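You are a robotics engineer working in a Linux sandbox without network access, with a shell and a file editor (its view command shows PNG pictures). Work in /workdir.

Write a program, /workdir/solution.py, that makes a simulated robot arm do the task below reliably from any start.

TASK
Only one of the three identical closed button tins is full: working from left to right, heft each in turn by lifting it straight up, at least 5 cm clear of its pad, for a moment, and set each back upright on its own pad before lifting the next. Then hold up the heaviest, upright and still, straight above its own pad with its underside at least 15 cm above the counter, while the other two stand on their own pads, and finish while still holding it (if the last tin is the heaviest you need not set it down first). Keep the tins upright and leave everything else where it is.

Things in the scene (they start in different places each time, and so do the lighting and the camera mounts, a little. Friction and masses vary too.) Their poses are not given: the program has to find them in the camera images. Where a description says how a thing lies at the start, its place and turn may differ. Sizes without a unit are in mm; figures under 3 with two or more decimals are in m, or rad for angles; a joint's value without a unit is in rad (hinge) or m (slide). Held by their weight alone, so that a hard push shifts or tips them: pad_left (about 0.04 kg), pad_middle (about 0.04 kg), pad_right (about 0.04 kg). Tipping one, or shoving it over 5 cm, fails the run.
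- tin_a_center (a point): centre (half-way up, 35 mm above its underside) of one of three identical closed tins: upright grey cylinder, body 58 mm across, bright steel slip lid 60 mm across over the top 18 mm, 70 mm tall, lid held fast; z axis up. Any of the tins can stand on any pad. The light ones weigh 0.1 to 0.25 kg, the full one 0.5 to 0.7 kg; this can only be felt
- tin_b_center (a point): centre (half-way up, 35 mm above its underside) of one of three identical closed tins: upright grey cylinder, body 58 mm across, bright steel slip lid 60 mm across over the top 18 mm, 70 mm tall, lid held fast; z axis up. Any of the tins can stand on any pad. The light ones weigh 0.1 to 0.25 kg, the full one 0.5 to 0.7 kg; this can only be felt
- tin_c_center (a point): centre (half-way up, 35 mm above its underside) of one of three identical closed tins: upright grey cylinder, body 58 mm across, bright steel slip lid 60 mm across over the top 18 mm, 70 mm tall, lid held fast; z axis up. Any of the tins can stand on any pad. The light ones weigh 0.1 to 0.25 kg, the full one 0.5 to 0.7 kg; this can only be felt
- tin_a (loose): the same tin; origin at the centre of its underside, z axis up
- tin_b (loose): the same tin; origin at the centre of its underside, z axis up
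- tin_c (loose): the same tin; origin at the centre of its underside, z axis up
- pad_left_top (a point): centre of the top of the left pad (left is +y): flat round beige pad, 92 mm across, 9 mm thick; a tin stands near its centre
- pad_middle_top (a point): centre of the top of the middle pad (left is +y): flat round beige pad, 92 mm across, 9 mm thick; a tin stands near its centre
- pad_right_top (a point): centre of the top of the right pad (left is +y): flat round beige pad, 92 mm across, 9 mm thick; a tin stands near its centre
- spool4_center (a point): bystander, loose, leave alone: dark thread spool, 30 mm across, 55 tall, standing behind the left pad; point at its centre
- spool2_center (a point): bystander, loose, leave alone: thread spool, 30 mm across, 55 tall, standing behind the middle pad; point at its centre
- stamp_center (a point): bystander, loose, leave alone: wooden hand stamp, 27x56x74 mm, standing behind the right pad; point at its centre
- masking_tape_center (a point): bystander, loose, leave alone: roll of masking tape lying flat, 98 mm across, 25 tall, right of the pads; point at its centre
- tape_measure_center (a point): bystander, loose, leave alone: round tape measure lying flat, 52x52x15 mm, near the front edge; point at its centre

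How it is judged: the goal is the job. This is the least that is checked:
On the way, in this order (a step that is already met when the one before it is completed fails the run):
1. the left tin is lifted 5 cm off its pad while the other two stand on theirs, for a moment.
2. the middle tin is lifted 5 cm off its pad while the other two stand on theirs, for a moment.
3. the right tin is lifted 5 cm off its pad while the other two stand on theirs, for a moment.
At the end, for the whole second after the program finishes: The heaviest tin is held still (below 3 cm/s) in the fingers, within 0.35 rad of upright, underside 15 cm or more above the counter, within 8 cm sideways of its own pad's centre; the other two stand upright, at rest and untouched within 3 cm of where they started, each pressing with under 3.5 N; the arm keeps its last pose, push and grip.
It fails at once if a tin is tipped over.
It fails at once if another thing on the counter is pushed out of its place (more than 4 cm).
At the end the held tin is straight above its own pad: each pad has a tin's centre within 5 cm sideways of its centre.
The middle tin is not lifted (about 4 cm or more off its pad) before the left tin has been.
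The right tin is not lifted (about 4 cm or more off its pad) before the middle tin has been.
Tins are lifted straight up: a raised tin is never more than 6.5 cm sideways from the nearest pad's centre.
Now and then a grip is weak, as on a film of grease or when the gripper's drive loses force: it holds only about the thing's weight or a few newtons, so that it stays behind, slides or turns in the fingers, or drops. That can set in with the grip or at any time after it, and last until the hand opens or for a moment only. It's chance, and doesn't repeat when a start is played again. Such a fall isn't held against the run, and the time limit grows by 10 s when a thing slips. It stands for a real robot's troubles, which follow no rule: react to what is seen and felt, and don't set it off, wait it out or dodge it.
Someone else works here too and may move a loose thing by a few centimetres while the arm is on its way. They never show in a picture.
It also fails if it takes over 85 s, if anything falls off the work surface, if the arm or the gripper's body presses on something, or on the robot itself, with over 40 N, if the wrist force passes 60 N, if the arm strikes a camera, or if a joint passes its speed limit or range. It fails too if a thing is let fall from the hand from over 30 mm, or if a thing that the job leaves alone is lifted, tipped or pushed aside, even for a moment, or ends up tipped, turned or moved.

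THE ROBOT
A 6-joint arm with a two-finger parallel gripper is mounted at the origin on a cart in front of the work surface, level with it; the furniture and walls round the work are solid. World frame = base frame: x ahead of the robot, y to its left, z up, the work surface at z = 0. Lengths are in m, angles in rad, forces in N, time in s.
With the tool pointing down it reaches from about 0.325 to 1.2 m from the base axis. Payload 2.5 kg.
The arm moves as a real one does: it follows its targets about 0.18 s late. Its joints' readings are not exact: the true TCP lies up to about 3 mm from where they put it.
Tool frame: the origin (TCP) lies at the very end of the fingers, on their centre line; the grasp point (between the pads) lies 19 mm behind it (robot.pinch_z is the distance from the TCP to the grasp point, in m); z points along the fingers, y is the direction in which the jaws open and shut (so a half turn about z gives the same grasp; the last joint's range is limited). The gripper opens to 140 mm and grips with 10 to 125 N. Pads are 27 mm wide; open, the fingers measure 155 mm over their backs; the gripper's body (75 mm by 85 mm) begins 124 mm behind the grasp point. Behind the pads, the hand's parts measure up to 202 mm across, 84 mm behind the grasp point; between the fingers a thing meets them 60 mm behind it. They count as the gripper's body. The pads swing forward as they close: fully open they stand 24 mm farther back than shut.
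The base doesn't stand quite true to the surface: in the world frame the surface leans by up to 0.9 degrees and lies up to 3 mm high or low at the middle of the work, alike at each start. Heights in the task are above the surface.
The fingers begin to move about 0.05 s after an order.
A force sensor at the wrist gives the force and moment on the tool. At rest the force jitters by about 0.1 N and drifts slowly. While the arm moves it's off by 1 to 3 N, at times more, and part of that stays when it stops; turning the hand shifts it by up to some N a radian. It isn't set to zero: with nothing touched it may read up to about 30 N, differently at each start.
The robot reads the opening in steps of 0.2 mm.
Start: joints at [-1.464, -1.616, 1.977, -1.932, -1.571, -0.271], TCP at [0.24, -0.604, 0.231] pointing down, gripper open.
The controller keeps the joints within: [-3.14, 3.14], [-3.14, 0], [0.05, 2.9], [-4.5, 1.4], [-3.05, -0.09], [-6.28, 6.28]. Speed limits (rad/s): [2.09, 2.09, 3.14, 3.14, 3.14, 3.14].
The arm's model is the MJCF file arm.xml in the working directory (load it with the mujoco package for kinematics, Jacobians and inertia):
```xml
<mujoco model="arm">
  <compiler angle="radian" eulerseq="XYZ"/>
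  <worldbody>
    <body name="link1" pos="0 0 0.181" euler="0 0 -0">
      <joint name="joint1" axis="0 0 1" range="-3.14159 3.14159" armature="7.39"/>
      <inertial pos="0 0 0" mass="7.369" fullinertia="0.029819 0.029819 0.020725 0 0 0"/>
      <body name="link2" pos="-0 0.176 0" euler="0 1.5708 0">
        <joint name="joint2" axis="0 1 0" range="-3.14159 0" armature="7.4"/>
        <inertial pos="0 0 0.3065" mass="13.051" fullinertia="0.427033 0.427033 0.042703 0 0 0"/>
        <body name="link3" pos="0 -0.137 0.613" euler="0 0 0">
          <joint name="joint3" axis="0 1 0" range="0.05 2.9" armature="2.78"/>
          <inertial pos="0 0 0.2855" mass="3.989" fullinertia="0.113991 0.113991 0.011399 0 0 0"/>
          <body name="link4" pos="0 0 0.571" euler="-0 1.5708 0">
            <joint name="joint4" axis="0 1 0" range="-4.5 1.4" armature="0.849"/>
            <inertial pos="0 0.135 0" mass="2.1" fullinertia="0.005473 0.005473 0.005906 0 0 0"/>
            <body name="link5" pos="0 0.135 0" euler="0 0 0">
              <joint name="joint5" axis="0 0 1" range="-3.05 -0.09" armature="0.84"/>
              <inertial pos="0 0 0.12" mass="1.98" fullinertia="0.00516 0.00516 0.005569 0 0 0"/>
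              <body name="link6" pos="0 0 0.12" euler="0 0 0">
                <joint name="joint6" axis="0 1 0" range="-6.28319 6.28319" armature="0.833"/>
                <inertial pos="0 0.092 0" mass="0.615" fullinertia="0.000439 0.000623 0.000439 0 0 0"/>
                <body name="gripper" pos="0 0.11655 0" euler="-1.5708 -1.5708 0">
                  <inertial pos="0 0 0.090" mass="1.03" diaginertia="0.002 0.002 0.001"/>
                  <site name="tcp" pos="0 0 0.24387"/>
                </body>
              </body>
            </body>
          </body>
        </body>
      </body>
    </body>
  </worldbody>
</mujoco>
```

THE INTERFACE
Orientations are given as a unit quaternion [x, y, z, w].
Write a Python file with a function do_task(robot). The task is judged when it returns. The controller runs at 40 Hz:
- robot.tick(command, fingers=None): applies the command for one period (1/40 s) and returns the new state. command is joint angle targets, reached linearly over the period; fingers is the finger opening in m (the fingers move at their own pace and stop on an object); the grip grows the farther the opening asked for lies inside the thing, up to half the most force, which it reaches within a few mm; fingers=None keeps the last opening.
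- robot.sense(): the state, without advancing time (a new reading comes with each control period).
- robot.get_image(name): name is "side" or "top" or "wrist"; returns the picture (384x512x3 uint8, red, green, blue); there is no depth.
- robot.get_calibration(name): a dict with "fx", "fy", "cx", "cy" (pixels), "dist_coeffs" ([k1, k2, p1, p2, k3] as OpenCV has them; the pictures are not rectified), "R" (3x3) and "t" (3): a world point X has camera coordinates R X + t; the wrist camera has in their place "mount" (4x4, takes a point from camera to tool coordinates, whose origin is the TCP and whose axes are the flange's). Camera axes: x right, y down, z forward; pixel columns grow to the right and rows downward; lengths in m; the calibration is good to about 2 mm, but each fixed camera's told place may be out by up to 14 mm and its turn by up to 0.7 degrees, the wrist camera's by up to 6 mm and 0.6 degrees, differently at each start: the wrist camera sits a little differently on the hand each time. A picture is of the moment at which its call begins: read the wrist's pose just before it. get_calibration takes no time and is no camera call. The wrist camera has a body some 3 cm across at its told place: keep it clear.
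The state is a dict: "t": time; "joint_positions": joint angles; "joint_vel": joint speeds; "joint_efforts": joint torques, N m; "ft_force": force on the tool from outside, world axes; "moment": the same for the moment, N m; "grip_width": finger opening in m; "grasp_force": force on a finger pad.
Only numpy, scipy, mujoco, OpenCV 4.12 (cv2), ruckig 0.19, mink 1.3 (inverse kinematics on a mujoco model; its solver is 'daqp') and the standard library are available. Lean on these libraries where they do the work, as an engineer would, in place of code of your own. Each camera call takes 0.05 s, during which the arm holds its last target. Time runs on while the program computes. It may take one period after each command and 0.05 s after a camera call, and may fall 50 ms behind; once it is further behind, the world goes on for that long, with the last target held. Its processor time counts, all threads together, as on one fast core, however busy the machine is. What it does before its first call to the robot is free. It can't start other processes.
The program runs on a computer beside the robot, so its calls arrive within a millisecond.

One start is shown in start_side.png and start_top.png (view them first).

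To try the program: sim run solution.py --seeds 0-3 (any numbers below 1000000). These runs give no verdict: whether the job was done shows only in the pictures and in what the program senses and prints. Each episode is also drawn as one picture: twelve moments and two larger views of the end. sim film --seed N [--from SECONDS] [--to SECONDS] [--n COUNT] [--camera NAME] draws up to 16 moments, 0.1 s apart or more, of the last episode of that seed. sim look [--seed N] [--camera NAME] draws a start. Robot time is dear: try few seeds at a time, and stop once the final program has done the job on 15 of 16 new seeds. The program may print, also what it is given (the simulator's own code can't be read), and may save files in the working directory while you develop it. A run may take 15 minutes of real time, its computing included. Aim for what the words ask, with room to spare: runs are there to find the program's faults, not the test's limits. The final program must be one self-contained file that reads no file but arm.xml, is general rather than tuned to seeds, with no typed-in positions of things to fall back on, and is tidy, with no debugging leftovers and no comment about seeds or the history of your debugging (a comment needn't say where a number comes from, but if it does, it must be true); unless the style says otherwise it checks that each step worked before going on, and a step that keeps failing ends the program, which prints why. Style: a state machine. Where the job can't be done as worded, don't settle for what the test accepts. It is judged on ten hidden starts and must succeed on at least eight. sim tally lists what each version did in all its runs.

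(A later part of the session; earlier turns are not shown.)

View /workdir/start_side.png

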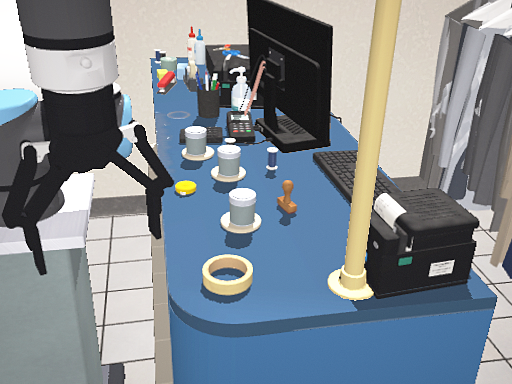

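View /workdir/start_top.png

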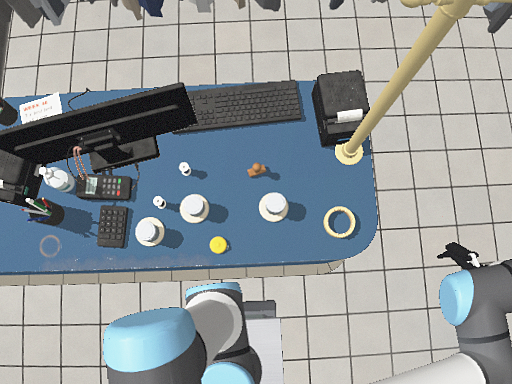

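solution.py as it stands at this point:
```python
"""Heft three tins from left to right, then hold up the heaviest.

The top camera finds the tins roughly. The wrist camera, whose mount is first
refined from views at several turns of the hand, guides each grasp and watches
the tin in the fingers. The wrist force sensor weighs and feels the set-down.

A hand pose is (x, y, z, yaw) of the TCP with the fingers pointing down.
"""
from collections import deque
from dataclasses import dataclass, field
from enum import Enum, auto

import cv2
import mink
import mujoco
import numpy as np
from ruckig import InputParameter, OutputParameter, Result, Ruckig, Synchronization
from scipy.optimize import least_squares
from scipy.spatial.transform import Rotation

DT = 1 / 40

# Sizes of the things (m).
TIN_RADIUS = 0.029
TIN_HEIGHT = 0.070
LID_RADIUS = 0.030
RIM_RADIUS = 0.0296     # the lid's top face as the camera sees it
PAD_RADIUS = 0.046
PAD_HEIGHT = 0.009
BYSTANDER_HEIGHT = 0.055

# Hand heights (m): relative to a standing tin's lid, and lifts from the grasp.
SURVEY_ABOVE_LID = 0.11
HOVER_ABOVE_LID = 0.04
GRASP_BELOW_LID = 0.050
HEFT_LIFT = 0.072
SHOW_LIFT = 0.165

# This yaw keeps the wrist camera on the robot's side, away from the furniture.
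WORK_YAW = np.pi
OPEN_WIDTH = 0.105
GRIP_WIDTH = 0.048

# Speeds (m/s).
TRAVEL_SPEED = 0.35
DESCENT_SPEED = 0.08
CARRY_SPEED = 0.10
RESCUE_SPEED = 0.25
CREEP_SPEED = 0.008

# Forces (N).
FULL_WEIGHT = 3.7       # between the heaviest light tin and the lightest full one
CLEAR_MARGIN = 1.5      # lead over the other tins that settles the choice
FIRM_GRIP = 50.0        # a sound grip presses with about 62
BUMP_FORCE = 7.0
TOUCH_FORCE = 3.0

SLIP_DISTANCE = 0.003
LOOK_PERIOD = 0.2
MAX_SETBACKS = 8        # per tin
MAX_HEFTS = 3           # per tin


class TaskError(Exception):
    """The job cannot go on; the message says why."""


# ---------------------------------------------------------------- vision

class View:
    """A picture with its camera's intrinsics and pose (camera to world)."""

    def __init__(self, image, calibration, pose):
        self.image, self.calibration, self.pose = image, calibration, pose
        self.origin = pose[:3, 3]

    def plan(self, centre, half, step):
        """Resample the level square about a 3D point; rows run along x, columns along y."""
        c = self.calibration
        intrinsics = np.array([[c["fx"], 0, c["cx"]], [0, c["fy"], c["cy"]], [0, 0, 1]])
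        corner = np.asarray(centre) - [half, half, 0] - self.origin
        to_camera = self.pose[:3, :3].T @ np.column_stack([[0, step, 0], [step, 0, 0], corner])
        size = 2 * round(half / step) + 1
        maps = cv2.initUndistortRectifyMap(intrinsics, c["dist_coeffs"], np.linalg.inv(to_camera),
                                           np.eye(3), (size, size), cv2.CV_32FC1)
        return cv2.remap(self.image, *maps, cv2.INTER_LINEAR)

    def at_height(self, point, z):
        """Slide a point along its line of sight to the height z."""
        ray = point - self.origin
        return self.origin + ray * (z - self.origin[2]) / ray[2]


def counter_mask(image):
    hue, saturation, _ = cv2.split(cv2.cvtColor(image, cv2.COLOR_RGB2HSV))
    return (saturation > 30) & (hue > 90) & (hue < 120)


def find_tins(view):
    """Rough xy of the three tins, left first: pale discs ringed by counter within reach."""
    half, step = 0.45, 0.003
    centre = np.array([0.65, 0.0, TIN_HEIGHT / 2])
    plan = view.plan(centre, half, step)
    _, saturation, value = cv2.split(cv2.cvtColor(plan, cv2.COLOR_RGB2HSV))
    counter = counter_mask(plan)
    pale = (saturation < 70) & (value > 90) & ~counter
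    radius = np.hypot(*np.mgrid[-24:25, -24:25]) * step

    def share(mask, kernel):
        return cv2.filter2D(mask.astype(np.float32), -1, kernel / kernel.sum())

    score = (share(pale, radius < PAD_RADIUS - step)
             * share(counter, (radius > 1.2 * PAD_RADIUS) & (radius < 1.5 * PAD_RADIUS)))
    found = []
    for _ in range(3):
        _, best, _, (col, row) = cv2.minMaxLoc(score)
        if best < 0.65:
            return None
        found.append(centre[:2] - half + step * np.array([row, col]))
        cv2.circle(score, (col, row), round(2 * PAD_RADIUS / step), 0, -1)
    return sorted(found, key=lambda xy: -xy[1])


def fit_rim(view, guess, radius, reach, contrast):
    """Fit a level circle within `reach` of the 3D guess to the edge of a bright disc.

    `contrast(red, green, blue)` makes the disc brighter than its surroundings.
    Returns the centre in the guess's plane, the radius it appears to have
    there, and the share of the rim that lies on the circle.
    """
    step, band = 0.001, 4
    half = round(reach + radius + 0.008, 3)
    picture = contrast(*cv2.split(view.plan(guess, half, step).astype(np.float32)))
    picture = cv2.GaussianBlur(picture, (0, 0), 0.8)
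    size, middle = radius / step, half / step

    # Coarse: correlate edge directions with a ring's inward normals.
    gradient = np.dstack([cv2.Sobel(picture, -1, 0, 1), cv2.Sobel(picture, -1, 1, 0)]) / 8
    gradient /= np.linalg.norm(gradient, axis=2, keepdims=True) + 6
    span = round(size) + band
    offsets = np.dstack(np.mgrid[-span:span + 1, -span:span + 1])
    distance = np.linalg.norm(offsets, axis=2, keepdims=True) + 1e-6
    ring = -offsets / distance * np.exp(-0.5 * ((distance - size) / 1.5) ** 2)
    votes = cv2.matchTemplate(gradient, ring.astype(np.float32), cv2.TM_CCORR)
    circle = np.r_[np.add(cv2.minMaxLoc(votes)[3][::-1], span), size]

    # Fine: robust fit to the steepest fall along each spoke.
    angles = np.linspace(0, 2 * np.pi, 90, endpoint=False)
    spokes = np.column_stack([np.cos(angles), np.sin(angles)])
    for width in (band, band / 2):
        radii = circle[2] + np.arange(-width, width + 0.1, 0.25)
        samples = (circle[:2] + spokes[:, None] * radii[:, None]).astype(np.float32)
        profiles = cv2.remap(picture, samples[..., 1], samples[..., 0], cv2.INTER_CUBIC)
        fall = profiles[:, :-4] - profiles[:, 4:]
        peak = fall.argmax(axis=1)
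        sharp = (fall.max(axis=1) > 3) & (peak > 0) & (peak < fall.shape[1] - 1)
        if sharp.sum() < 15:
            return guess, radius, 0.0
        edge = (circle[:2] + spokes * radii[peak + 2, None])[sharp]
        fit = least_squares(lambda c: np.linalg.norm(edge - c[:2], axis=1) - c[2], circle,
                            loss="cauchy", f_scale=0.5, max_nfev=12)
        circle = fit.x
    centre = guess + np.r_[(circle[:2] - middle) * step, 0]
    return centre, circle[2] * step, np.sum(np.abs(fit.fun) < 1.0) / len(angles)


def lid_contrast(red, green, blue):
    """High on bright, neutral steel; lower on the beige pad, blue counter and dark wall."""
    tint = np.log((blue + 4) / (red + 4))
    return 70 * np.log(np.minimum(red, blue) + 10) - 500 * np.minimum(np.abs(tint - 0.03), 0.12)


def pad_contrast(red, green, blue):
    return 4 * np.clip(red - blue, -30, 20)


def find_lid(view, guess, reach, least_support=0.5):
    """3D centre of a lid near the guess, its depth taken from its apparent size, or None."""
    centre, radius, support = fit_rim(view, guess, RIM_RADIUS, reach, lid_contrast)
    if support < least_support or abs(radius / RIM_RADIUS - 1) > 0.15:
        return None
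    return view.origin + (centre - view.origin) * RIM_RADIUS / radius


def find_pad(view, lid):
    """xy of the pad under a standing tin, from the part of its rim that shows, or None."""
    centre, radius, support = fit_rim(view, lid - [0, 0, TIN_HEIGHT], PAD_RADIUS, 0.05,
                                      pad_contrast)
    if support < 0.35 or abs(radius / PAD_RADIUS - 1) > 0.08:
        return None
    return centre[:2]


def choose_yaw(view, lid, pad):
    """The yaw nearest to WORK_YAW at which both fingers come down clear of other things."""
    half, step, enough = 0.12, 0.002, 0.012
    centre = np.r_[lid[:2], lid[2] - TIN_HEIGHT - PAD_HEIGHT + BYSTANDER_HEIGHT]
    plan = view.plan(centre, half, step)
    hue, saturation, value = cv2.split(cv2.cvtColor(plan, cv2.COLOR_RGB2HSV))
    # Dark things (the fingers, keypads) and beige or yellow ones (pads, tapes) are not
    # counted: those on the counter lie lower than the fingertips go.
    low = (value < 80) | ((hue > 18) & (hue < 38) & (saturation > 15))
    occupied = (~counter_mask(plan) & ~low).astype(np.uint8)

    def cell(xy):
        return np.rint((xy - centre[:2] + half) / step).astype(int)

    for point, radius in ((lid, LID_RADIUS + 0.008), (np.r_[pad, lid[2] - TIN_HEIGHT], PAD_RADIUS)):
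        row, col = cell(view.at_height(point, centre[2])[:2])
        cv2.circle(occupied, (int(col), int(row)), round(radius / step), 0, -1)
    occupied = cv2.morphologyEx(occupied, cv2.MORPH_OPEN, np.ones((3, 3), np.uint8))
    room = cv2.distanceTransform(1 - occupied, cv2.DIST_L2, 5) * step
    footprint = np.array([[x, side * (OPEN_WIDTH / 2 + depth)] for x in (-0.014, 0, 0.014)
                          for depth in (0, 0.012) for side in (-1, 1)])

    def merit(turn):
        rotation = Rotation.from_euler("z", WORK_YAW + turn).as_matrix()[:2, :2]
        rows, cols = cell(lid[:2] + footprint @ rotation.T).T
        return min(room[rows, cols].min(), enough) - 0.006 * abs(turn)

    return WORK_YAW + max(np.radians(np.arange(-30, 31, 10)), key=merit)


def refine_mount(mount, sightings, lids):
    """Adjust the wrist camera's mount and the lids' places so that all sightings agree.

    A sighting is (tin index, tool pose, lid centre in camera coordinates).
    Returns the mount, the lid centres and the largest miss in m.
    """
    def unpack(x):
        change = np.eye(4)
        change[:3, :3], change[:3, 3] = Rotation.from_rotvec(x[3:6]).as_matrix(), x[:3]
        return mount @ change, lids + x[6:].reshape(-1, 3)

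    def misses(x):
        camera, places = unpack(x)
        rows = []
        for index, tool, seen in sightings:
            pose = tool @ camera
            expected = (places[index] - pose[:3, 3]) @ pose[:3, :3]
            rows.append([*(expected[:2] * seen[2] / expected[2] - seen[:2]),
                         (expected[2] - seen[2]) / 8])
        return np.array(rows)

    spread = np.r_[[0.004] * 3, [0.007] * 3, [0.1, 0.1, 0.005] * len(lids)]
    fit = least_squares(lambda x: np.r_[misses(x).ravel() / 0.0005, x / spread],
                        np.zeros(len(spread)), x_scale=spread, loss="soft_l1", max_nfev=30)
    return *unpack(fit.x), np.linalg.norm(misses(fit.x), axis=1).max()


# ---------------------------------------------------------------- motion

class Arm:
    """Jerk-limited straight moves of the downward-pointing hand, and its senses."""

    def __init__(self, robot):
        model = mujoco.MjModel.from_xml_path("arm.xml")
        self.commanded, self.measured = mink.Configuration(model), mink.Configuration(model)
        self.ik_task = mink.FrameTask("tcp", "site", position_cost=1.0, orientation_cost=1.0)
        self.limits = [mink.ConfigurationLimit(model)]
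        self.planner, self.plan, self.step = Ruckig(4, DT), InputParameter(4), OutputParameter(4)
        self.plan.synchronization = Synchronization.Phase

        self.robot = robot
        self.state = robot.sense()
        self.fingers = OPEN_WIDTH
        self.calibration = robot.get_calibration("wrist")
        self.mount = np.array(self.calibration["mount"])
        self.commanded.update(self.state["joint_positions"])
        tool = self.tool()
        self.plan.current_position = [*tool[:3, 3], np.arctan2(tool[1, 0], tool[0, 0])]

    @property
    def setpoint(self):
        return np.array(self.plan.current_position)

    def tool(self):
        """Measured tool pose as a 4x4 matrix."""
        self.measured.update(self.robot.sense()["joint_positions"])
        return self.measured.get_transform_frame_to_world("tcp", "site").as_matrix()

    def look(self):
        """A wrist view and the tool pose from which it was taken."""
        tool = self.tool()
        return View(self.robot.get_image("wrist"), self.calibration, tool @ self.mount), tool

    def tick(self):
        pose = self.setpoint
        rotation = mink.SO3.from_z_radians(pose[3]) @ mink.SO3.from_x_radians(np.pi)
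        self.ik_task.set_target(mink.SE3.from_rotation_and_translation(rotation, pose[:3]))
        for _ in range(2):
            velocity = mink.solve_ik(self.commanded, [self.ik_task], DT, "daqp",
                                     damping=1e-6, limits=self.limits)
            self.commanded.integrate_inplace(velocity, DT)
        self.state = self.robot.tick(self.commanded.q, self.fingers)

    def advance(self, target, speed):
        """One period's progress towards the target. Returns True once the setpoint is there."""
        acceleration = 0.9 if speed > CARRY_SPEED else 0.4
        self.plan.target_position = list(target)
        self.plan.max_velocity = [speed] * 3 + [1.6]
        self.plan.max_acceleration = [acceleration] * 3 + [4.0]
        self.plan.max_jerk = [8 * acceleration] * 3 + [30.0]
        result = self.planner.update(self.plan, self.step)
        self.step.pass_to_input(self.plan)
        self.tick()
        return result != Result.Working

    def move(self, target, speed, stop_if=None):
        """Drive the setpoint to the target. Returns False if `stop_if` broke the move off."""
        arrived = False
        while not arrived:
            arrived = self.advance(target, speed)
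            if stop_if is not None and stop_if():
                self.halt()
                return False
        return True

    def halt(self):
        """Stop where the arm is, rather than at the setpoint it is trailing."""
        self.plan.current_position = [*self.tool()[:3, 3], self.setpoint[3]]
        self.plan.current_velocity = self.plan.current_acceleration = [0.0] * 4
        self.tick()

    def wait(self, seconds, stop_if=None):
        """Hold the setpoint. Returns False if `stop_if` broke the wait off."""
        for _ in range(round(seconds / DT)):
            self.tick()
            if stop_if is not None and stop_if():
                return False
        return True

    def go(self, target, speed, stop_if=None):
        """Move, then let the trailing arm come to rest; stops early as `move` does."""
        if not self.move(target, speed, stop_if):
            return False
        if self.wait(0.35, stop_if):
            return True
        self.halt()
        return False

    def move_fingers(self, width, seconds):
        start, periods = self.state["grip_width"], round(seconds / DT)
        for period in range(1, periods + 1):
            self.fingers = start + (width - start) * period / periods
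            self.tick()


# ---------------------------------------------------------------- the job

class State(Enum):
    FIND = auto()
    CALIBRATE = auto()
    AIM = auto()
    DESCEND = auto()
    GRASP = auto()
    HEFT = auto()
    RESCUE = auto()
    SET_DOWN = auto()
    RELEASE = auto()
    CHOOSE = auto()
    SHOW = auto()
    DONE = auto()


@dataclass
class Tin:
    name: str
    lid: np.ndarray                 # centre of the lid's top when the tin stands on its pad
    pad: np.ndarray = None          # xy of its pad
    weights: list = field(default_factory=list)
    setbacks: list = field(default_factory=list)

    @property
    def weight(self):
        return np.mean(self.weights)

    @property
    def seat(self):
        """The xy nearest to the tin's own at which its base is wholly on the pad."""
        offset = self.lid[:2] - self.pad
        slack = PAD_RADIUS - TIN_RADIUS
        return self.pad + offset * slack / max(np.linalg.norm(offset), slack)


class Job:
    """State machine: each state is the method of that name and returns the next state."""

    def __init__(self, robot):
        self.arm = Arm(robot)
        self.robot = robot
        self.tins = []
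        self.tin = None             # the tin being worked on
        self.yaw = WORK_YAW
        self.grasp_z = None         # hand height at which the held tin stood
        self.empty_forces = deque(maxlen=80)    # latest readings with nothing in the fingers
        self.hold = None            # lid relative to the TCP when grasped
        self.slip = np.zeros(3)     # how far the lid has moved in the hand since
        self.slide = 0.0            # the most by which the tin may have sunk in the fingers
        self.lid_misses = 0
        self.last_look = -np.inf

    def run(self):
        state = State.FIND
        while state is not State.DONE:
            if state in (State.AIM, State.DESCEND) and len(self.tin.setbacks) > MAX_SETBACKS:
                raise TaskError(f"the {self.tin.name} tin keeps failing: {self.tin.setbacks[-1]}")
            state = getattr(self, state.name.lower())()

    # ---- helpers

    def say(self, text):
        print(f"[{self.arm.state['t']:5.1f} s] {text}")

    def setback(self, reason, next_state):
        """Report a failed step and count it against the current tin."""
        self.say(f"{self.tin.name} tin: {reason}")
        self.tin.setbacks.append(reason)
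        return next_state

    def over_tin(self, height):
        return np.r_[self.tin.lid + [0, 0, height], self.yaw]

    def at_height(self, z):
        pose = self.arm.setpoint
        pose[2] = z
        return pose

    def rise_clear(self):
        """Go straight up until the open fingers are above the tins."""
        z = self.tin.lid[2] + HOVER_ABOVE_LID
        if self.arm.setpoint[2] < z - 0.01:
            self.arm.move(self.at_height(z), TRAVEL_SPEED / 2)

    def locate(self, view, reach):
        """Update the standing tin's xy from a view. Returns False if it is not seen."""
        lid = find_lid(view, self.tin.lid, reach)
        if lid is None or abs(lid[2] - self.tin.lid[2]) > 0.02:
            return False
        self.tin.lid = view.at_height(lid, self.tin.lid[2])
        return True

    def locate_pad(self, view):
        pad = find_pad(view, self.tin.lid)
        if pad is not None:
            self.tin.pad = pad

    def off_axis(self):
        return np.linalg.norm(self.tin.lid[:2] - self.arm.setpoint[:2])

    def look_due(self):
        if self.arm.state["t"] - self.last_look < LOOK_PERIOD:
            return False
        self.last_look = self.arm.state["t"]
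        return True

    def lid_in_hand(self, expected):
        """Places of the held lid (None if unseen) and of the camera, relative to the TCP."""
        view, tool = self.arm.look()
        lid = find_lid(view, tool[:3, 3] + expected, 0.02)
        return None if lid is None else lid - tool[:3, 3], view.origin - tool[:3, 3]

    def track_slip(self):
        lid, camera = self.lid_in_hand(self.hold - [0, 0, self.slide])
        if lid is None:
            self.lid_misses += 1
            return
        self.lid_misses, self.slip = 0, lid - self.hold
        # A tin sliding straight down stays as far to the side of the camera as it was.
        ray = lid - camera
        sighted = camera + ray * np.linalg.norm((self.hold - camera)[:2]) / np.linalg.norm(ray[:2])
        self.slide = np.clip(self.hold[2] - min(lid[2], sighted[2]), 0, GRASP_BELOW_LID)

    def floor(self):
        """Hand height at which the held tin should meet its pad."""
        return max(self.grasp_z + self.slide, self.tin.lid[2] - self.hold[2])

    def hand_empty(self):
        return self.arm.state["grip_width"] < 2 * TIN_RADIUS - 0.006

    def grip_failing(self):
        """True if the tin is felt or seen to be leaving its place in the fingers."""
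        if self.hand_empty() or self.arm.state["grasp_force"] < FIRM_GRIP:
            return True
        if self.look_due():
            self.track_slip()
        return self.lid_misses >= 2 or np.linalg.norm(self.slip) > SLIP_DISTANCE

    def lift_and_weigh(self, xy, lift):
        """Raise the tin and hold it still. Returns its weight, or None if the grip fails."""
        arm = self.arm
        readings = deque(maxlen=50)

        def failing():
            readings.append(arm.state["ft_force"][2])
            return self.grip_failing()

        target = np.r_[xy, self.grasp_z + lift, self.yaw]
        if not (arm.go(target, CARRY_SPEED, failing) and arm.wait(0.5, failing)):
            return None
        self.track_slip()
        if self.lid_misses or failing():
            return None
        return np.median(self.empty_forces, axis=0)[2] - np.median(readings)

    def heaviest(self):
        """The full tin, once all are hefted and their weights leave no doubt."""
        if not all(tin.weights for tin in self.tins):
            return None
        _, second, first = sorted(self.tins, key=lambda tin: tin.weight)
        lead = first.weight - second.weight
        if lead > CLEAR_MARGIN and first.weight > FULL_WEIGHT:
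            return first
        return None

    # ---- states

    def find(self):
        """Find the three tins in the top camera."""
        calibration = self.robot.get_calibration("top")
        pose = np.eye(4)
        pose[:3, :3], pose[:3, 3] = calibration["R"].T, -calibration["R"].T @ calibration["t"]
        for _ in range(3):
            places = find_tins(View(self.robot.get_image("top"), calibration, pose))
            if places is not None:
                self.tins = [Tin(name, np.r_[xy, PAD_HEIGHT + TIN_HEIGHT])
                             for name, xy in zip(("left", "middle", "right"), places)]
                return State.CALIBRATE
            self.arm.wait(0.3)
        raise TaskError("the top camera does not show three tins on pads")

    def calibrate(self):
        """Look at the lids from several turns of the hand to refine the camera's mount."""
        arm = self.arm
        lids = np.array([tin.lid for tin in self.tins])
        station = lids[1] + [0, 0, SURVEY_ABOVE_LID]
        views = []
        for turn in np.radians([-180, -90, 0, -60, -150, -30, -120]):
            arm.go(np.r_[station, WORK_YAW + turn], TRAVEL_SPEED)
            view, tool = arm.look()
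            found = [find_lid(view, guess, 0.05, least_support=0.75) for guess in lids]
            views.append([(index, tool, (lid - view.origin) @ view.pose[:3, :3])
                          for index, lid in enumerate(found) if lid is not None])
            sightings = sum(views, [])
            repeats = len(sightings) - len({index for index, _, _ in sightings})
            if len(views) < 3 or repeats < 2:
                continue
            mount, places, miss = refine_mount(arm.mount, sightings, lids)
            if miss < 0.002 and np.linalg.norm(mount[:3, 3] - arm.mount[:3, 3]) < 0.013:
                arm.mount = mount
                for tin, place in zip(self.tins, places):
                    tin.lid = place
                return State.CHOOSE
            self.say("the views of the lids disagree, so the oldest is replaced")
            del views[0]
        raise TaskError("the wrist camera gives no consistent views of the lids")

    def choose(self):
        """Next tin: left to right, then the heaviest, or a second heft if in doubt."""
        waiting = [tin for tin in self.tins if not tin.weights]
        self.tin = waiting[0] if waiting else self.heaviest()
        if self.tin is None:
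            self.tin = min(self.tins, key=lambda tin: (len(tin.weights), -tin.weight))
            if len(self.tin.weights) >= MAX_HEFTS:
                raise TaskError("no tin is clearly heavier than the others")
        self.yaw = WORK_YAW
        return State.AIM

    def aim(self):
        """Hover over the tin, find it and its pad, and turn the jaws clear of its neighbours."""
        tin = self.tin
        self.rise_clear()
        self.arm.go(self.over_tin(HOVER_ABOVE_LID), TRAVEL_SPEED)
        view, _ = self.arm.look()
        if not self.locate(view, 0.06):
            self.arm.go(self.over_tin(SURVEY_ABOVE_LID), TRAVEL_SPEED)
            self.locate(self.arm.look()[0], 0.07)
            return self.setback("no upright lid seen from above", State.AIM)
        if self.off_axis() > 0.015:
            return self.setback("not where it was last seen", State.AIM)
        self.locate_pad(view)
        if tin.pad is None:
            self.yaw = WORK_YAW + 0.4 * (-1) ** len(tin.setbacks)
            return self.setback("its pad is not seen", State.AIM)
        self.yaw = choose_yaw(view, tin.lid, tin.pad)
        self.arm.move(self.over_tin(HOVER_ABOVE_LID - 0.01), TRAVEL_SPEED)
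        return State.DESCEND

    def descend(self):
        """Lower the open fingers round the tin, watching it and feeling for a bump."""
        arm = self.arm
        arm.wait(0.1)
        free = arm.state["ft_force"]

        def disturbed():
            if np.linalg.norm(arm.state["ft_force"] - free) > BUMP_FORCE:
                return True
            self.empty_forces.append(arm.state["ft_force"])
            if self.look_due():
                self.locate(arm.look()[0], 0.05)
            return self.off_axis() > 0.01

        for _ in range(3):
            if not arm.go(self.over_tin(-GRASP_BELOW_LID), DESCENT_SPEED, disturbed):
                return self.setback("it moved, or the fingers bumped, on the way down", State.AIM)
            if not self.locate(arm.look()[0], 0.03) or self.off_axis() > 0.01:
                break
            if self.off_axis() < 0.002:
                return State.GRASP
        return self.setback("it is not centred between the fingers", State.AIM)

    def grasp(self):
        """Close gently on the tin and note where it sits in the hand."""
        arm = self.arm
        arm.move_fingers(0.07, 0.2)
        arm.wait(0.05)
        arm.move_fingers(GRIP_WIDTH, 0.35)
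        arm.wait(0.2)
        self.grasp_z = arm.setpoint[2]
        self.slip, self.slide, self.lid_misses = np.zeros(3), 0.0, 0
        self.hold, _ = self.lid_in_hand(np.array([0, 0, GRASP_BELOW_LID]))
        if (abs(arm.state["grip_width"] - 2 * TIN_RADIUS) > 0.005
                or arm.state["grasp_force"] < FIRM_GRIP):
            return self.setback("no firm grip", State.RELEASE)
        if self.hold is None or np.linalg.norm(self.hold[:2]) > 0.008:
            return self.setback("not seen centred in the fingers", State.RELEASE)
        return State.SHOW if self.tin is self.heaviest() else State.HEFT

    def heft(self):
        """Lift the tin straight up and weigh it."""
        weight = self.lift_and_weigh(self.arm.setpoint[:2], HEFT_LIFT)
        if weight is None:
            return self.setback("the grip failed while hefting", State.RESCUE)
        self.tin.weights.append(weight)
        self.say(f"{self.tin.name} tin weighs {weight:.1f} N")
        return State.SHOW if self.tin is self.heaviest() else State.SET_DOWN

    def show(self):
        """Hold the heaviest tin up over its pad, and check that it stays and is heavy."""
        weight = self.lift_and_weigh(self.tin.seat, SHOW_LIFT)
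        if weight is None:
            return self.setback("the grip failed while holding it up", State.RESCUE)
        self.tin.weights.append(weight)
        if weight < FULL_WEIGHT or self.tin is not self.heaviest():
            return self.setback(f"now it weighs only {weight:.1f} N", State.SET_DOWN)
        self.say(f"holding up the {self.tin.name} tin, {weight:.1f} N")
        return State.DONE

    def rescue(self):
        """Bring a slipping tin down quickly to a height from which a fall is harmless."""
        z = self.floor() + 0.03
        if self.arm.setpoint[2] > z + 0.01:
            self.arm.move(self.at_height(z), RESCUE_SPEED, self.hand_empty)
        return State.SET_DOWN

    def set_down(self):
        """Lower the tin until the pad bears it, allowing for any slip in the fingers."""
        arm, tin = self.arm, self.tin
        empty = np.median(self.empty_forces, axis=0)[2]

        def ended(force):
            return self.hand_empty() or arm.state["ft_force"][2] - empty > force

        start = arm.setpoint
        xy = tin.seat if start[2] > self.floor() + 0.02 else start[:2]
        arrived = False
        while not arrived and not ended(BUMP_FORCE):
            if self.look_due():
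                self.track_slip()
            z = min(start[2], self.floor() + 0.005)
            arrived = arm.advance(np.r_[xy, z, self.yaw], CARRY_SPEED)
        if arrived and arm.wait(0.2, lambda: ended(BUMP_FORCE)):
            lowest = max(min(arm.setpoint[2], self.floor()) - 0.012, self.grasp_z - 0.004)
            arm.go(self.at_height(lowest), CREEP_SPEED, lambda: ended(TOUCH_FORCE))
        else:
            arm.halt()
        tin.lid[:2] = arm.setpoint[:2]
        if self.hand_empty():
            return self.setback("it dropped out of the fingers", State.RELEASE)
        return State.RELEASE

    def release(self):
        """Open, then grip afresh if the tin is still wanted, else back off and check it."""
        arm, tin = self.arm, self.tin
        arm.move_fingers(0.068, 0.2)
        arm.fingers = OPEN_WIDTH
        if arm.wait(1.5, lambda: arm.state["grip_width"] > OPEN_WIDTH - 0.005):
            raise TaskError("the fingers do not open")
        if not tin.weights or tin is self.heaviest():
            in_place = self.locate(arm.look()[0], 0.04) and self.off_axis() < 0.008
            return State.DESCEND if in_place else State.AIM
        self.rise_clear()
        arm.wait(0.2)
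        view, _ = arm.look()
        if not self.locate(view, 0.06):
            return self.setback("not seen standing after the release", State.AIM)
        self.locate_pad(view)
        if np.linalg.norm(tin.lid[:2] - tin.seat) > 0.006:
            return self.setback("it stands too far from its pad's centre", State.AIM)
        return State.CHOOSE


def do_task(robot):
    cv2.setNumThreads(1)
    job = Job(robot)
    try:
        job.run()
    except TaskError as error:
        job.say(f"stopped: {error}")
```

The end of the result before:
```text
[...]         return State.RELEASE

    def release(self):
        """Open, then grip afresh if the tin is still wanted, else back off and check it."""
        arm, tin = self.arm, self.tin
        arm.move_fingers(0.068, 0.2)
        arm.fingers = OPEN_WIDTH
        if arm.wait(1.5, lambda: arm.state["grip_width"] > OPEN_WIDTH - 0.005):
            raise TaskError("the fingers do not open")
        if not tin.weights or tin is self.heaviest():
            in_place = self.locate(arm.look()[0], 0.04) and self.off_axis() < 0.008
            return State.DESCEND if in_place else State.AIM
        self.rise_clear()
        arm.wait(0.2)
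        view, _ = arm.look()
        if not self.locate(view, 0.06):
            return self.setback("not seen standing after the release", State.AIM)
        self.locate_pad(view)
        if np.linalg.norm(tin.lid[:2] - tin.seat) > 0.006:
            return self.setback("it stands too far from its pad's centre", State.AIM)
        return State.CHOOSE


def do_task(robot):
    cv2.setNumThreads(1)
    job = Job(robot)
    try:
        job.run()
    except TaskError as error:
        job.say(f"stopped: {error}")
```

```bash
cd /workdir; python - <<'E'
s=open('solution.py').read()
def rep(a,b):
    global s
    assert s.count(a)==1,a
    s=s.replace(a,b)
rep("WORK_YAW = np.pi\n","WORK_YAW = np.pi\nTURNING_REACH = 0.55    # largest x (m) at which the hand turns the camera outwards\n")
rep("        views = []\n","        station[0] = min(station[0], TURNING_REACH)\n        views = []\n")
rep("OPEN_WIDTH = 0.105","\n# Finger openings (m).\nOPEN_WIDTH = 0.105")
rep("from which a fall is harmless","from which it has little way to fall")
open('solution.py','w').write(s)
E
sim run solution.py --seeds 1000-1007
```

```text
seed 1000: ran (54.88 s)
  peaks (forces smoothed over 0.04 s; joint_speed as a share of its limit): {'wrist_N': 9.6, 'joint_speed': 0.5}
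  printed:
    [ 14.2 s] left tin weighs 2.2 N
    [ 24.1 s] middle tin: the grip failed while hefting
    [ 29.5 s] middle tin: the grip failed while hefting
    [ 34.3 s] middle tin: no firm grip
    [ 38.9 s] middle tin weighs 2.2 N
    [ 50.5 s] right tin weighs 6.3 N
    [ 53.5 s] holding up the right tin, 6.4 N
seed 1001: ran (51.98 s)
  peaks (forces smoothed over 0.04 s; joint_speed as a share of its limit): {'wrist_N': 10.14, 'joint_speed': 0.5}
  printed:
    [ 14.3 s] left tin weighs 1.8 N
    [ 26.1 s] middle tin weighs 6.3 N
    [ 37.7 s] right tin weighs 2.1 N
    [ 50.6 s] holding up the middle tin, 6.1 N
seed 1002: ran (41.93 s)
  peaks (forces smoothed over 0.04 s; joint_speed as a share of its limit): {'wrist_N': 9.83, 'joint_speed': 0.5}
  printed:
    [ 14.3 s] left tin weighs 1.8 N
    [ 25.9 s] middle tin weighs 1.4 N
    [ 37.6 s] right tin weighs 5.8 N
    [ 40.6 s] holding up the right tin, 6.3 N
seed 1003: ran (58.43 s)
  peaks (forces smoothed over 0.04 s; joint_speed as a share of its limit): {'wrist_N': 9.59, 'joint_speed': 0.5}
  printed:
    [ 14.1 s] left tin weighs 2.2 N
    [ 25.6 s] middle tin weighs 5.4 N
    [ 37.0 s] right tin weighs 1.6 N
    [ 46.8 s] middle tin: the grip failed while holding it up
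    [ 51.0 s] middle tin: no firm grip
    [ 57.1 s] holding up the middle tin, 5.3 N
seed 1004: ran (43.55 s)
  peaks (forces smoothed over 0.04 s; joint_speed as a share of its limit): {'wrist_N': 9.69, 'joint_speed': 0.5}
  printed:
    [  6.5 s] the views of the lids disagree, so the oldest is replaced
    [ 15.9 s] left tin weighs 2.0 N
    [ 27.5 s] middle tin weighs 1.9 N
    [ 39.3 s] right tin weighs 6.1 N
    [ 42.2 s] holding up the right tin, 6.0 N
seed 1005: ran (42.6 s)
  peaks (forces smoothed over 0.04 s; joint_speed as a share of its limit): {'wrist_N': 8.57, 'joint_speed': 0.5}
  printed:
    [ 14.2 s] left tin weighs 1.8 N
    [ 26.6 s] middle tin weighs 1.6 N
    [ 38.3 s] right tin weighs 5.2 N
    [ 41.2 s] holding up the right tin, 5.1 N
seed 1006: ran (43.93 s)
  peaks (forces smoothed over 0.04 s; joint_speed as a share of its limit): {'wrist_N': 10.36, 'joint_speed': 0.5}
  printed:
    [ 14.2 s] left tin weighs 1.4 N
    [ 23.1 s] middle tin: no firm grip
    [ 27.8 s] middle tin weighs 1.7 N
    [ 39.6 s] right tin weighs 5.9 N
    [ 42.6 s] holding up the right tin, 5.9 N
seed 1007: ran (52.4 s)
  peaks (forces smoothed over 0.04 s; joint_speed as a share of its limit): {'wrist_N': 8.24, 'joint_speed': 0.5}
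  printed:
    [ 14.2 s] left tin weighs 1.5 N
    [ 25.9 s] middle tin weighs 5.8 N
    [ 37.9 s] right tin weighs 1.6 N
    [ 51.0 s] holding up the middle tin, 6.2 N
seed 1000 drawn, picture: /workdir/pics/film_37_1000.png
seed 1001 drawn, picture: /workdir/pics/film_37_1001.png
seed 1002 drawn, picture: /workdir/pics/film_37_1002.png
seed 1003 drawn, picture: /workdir/pics/film_37_1003.png
seed 1004 drawn, picture: /workdir/pics/film_37_1004.png
seed 1005 drawn, picture: /workdir/pics/film_37_1005.png
seed 1006 drawn, picture: /workdir/pics/film_37_1006.png
seed 1007 drawn, picture: /workdir/pics/film_37_1007.png
8 run
```

```bash
cd /workdir; sim run solution.py --seeds 1008-1015; python - <<'E'
import cv2,glob,numpy as np
for n,r in enumerate((range(1000,1008),range(1008,1016))):
    T=[]
    for s in r:
        im=cv2.imread(glob.glob(f'pics/film_*_{s}.png')[0])
        t=np.hstack([cv2.resize(im[:225,:300],(400,300)),cv2.resize(im[450:675,900:],(400,300)),cv2.resize(im[675:,:600],(400,300))])[:260]
        cv2.putText(t,str(s),(330,20),0,.7,(0,0,255),2);T.append(t)
    cv2.imwrite(f'dev/end{n}.png',np.hstack([np.vstack(T[:4]),np.vstack(T[4:])]))
E
```

View /workdir/dev/end0.png

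View /workdir/dev/end1.png

```text
seed 1008: ran (57.85 s)
  peaks (forces smoothed over 0.04 s; joint_speed as a share of its limit): {'wrist_N': 9.47, 'joint_speed': 0.51}
  printed:
    [ 14.3 s] left tin weighs 1.4 N
    [ 23.1 s] middle tin: no firm grip
    [ 26.0 s] middle tin: the grip failed while hefting
    [ 31.4 s] middle tin weighs 6.0 N
    [ 43.3 s] right tin weighs 2.3 N
    [ 56.5 s] holding up the middle tin, 5.5 N
seed 1009: ran (52.63 s)
  peaks (forces smoothed over 0.04 s; joint_speed as a share of its limit): {'wrist_N': 10.43, 'joint_speed': 0.51}
  printed:
    [ 14.2 s] left tin weighs 5.2 N
    [ 25.9 s] middle tin weighs 1.9 N
    [ 37.6 s] right tin weighs 1.8 N
    [ 51.3 s] holding up the left tin, 5.2 N
seed 1010: ran (52.7 s)
  peaks (forces smoothed over 0.04 s; joint_speed as a share of its limit): {'wrist_N': 8.69, 'joint_speed': 0.51}
  printed:
    [ 13.9 s] left tin weighs 2.0 N
    [ 25.9 s] middle tin weighs 6.0 N
    [ 37.9 s] right tin weighs 2.3 N
    [ 51.3 s] holding up the middle tin, 5.7 N
seed 1011: ran (42.13 s)
  peaks (forces smoothed over 0.04 s; joint_speed as a share of its limit): {'wrist_N': 10.06, 'joint_speed': 0.5}
  printed:
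    [ 14.2 s] left tin weighs 1.8 N
    [ 26.1 s] middle tin weighs 1.3 N
    [ 37.8 s] right tin weighs 5.8 N
    [ 40.8 s] holding up the right tin, 6.0 N
seed 1012: ran (53.0 s)
  peaks (forces smoothed over 0.04 s; joint_speed as a share of its limit): {'wrist_N': 9.7, 'joint_speed': 0.51}
  printed:
    [ 14.2 s] left tin weighs 5.1 N
    [ 26.0 s] middle tin weighs 1.6 N
    [ 37.9 s] right tin weighs 1.7 N
    [ 51.6 s] holding up the left tin, 5.1 N
seed 1013: ran (41.5 s)
  peaks (forces smoothed over 0.04 s; joint_speed as a share of its limit): {'wrist_N': 9.17, 'joint_speed': 0.51}
  printed:
    [ 13.9 s] left tin weighs 1.6 N
    [ 25.5 s] middle tin weighs 1.9 N
    [ 37.2 s] right tin weighs 5.8 N
    [ 40.1 s] holding up the right tin, 6.0 N
seed 1014: ran (46.1 s)
  peaks (forces smoothed over 0.04 s; joint_speed as a share of its limit): {'wrist_N': 9.82, 'joint_speed': 0.5}
  printed:
    [ 14.3 s] left tin weighs 2.0 N
    [ 23.2 s] middle tin: no firm grip
    [ 25.4 s] middle tin: no firm grip
    [ 30.1 s] middle tin weighs 1.5 N
    [ 41.8 s] right tin weighs 6.0 N
    [ 44.8 s] holding up the right tin, 5.8 N
seed 1015: ran (52.5 s)
  peaks (forces smoothed over 0.04 s; joint_speed as a share of its limit): {'wrist_N': 8.34, 'joint_speed': 0.5}
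  printed:
    [ 14.1 s] left tin weighs 6.3 N
    [ 26.0 s] middle tin weighs 1.6 N
    [ 37.5 s] right tin weighs 2.1 N
    [ 51.1 s] holding up the left tin, 6.3 N
seed 1008 drawn, picture: /workdir/pics/film_45_1008.png
seed 1009 drawn, picture: /workdir/pics/film_45_1009.png
seed 1010 drawn, picture: /workdir/pics/film_45_1010.png
seed 1011 drawn, picture: /workdir/pics/film_45_1011.png
seed 1012 drawn, picture: /workdir/pics/film_45_1012.png
seed 1013 drawn, picture: /workdir/pics/film_45_1013.png
seed 1014 drawn, picture: /workdir/pics/film_45_1014.png
seed 1015 drawn, picture: /workdir/pics/film_45_1015.png
8 run
```

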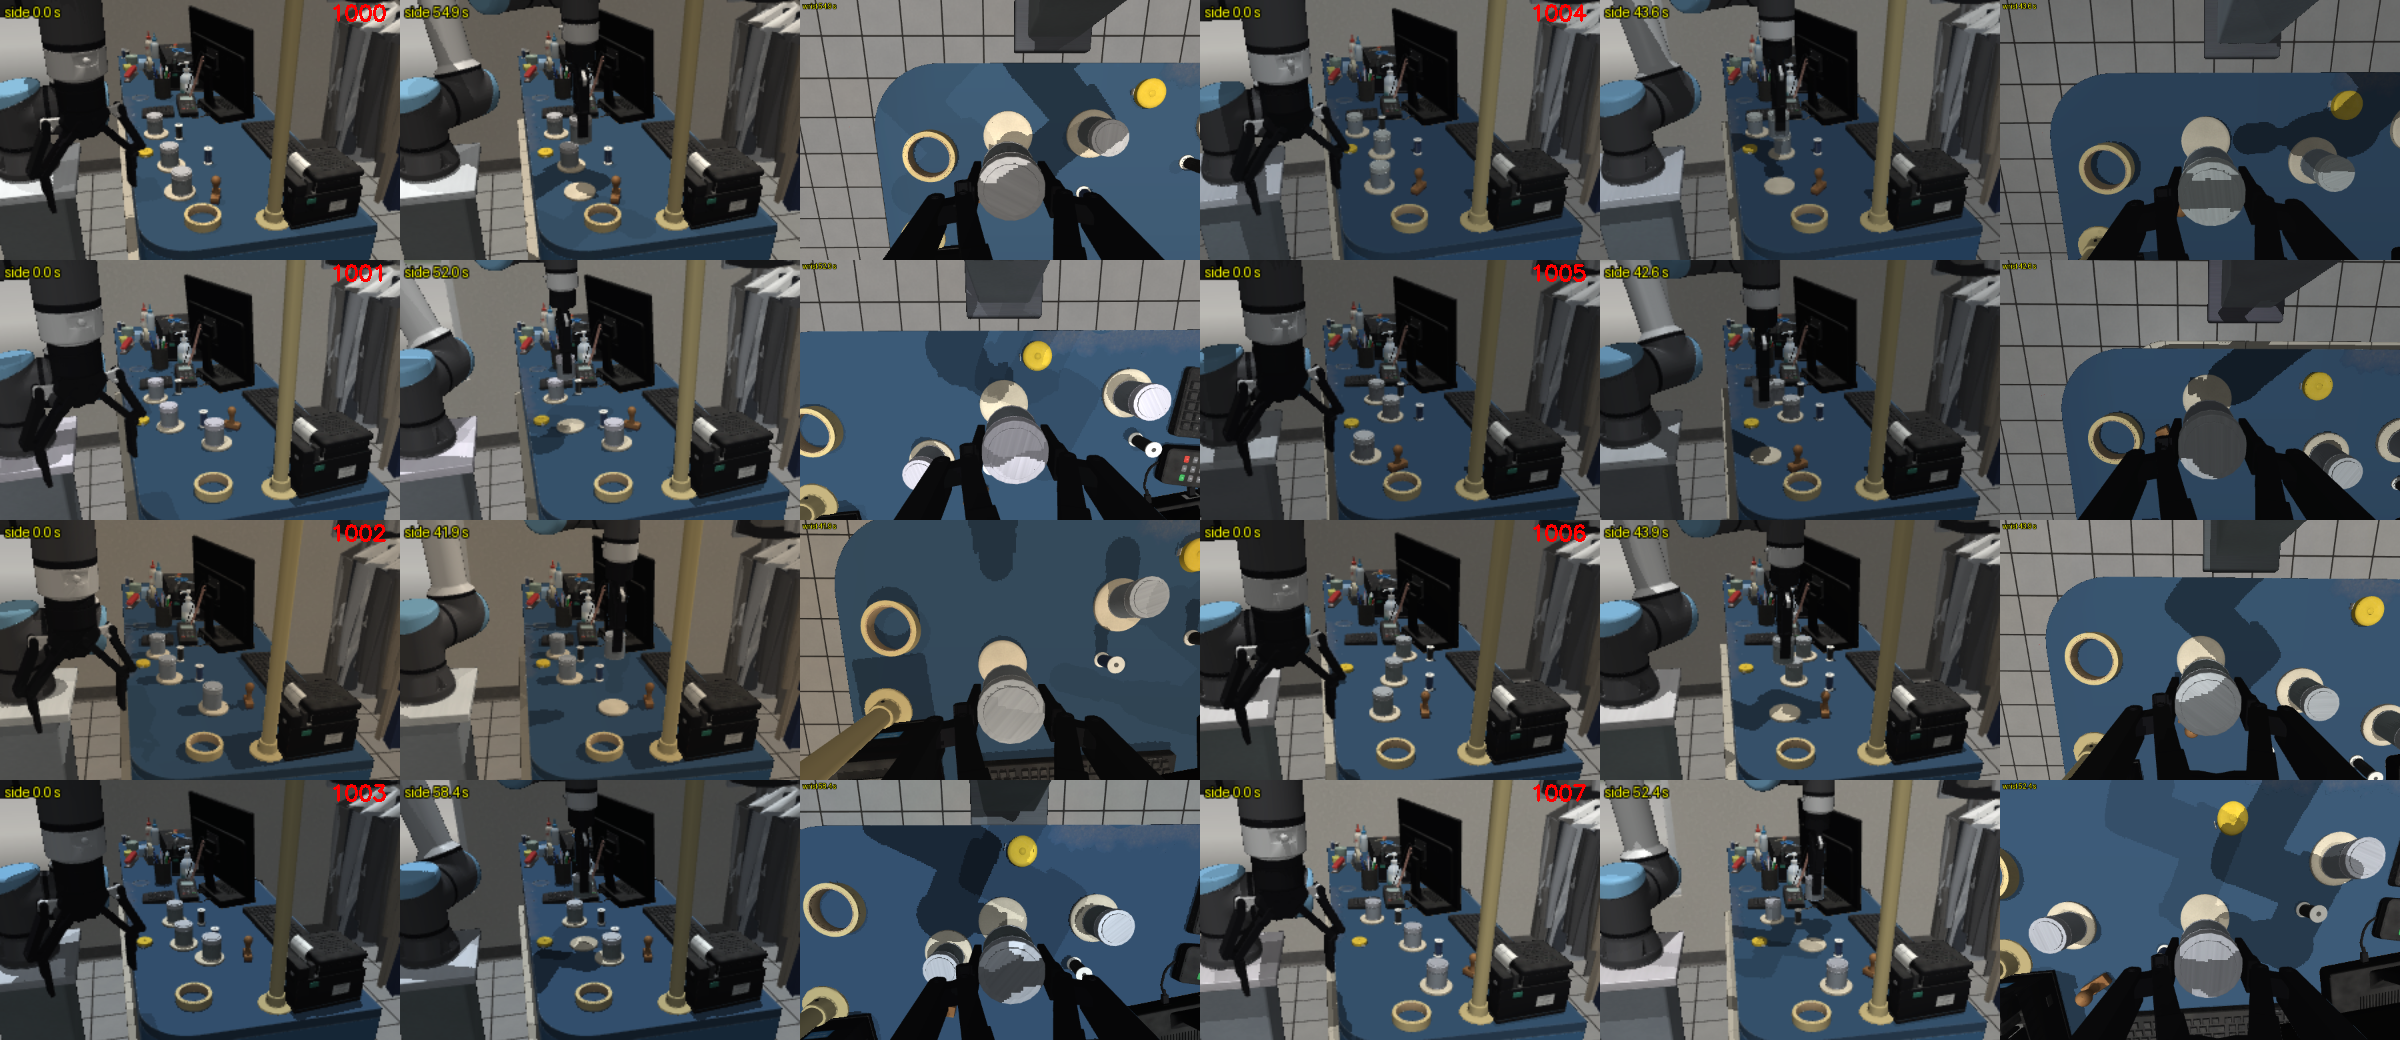

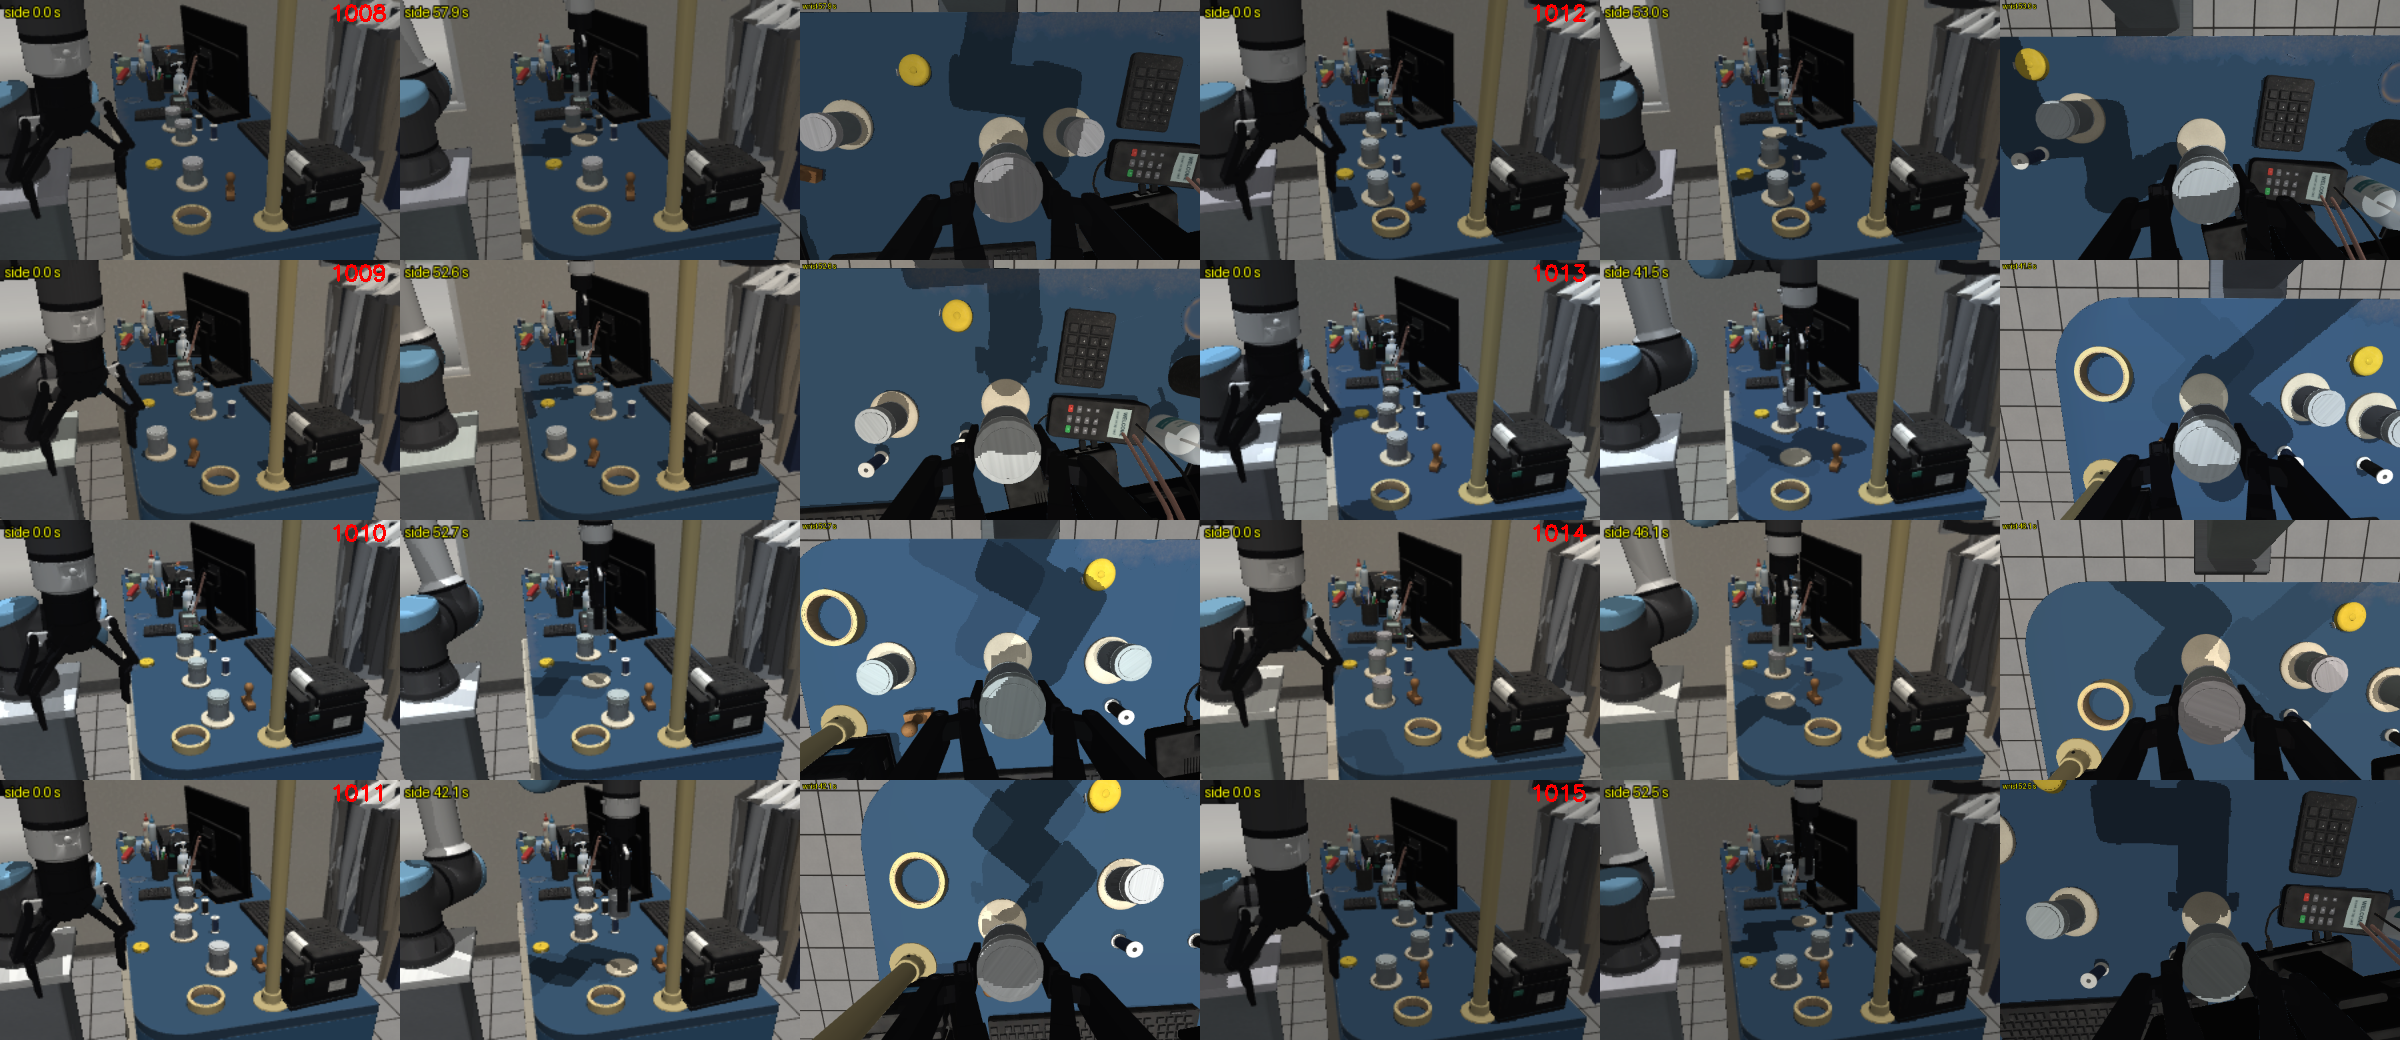

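```bash
cd /workdir; sim tally; rm -rf dbg.py probe.py __pycache__ dev; ls; grep -n -i "seed\|debug\|pickle" solution.py
```

```text
version 1, probe.py: 1 runs, on seeds 0; peak wrist force 0 N, highest fall 0 mm, largest shift of a thing to be left alone 0 mm
version 2, probe.py: 3 runs, on seeds 4-6; peak wrist force 1 N, highest fall 0 mm, largest shift of a thing to be left alone 0 mm
version 3, dbg.py: 2 runs, on seeds 0-1; peak wrist force 9 N, highest fall 0 mm, largest shift of a thing to be left alone 0 mm
version 4, dbg.py: 6 runs, on seeds 2-7; peak wrist force 10 N, highest fall 0 mm, largest shift of a thing to be left alone 0 mm
version 5, dbg.py: 7 runs, on seeds 4,7-12; peak wrist force 10 N, highest fall 0 mm, largest shift of a thing to be left alone 0 mm
version 6, dbg.py: 8 runs, on seeds 13-20; peak wrist force 10 N, highest fall 0 mm, largest shift of a thing to be left alone 0 mm
version 7, dbg.py: 1 runs, on seeds 21; peak wrist force 8 N, highest fall 0 mm, largest shift of a thing to be left alone 0 mm
version 8, dbg.py: 1 runs, on seeds 22; peak wrist force 8 N, highest fall 139 mm, largest shift of a thing to be left alone 0 mm
version 9, solution.py as it stands: 16 runs, on seeds 1000-1015; peak wrist force 10 N, highest fall 0 mm, largest shift of a thing to be left alone 0 mm
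arm.xml
pics
solution.py
start_side.png
start_top.png
```

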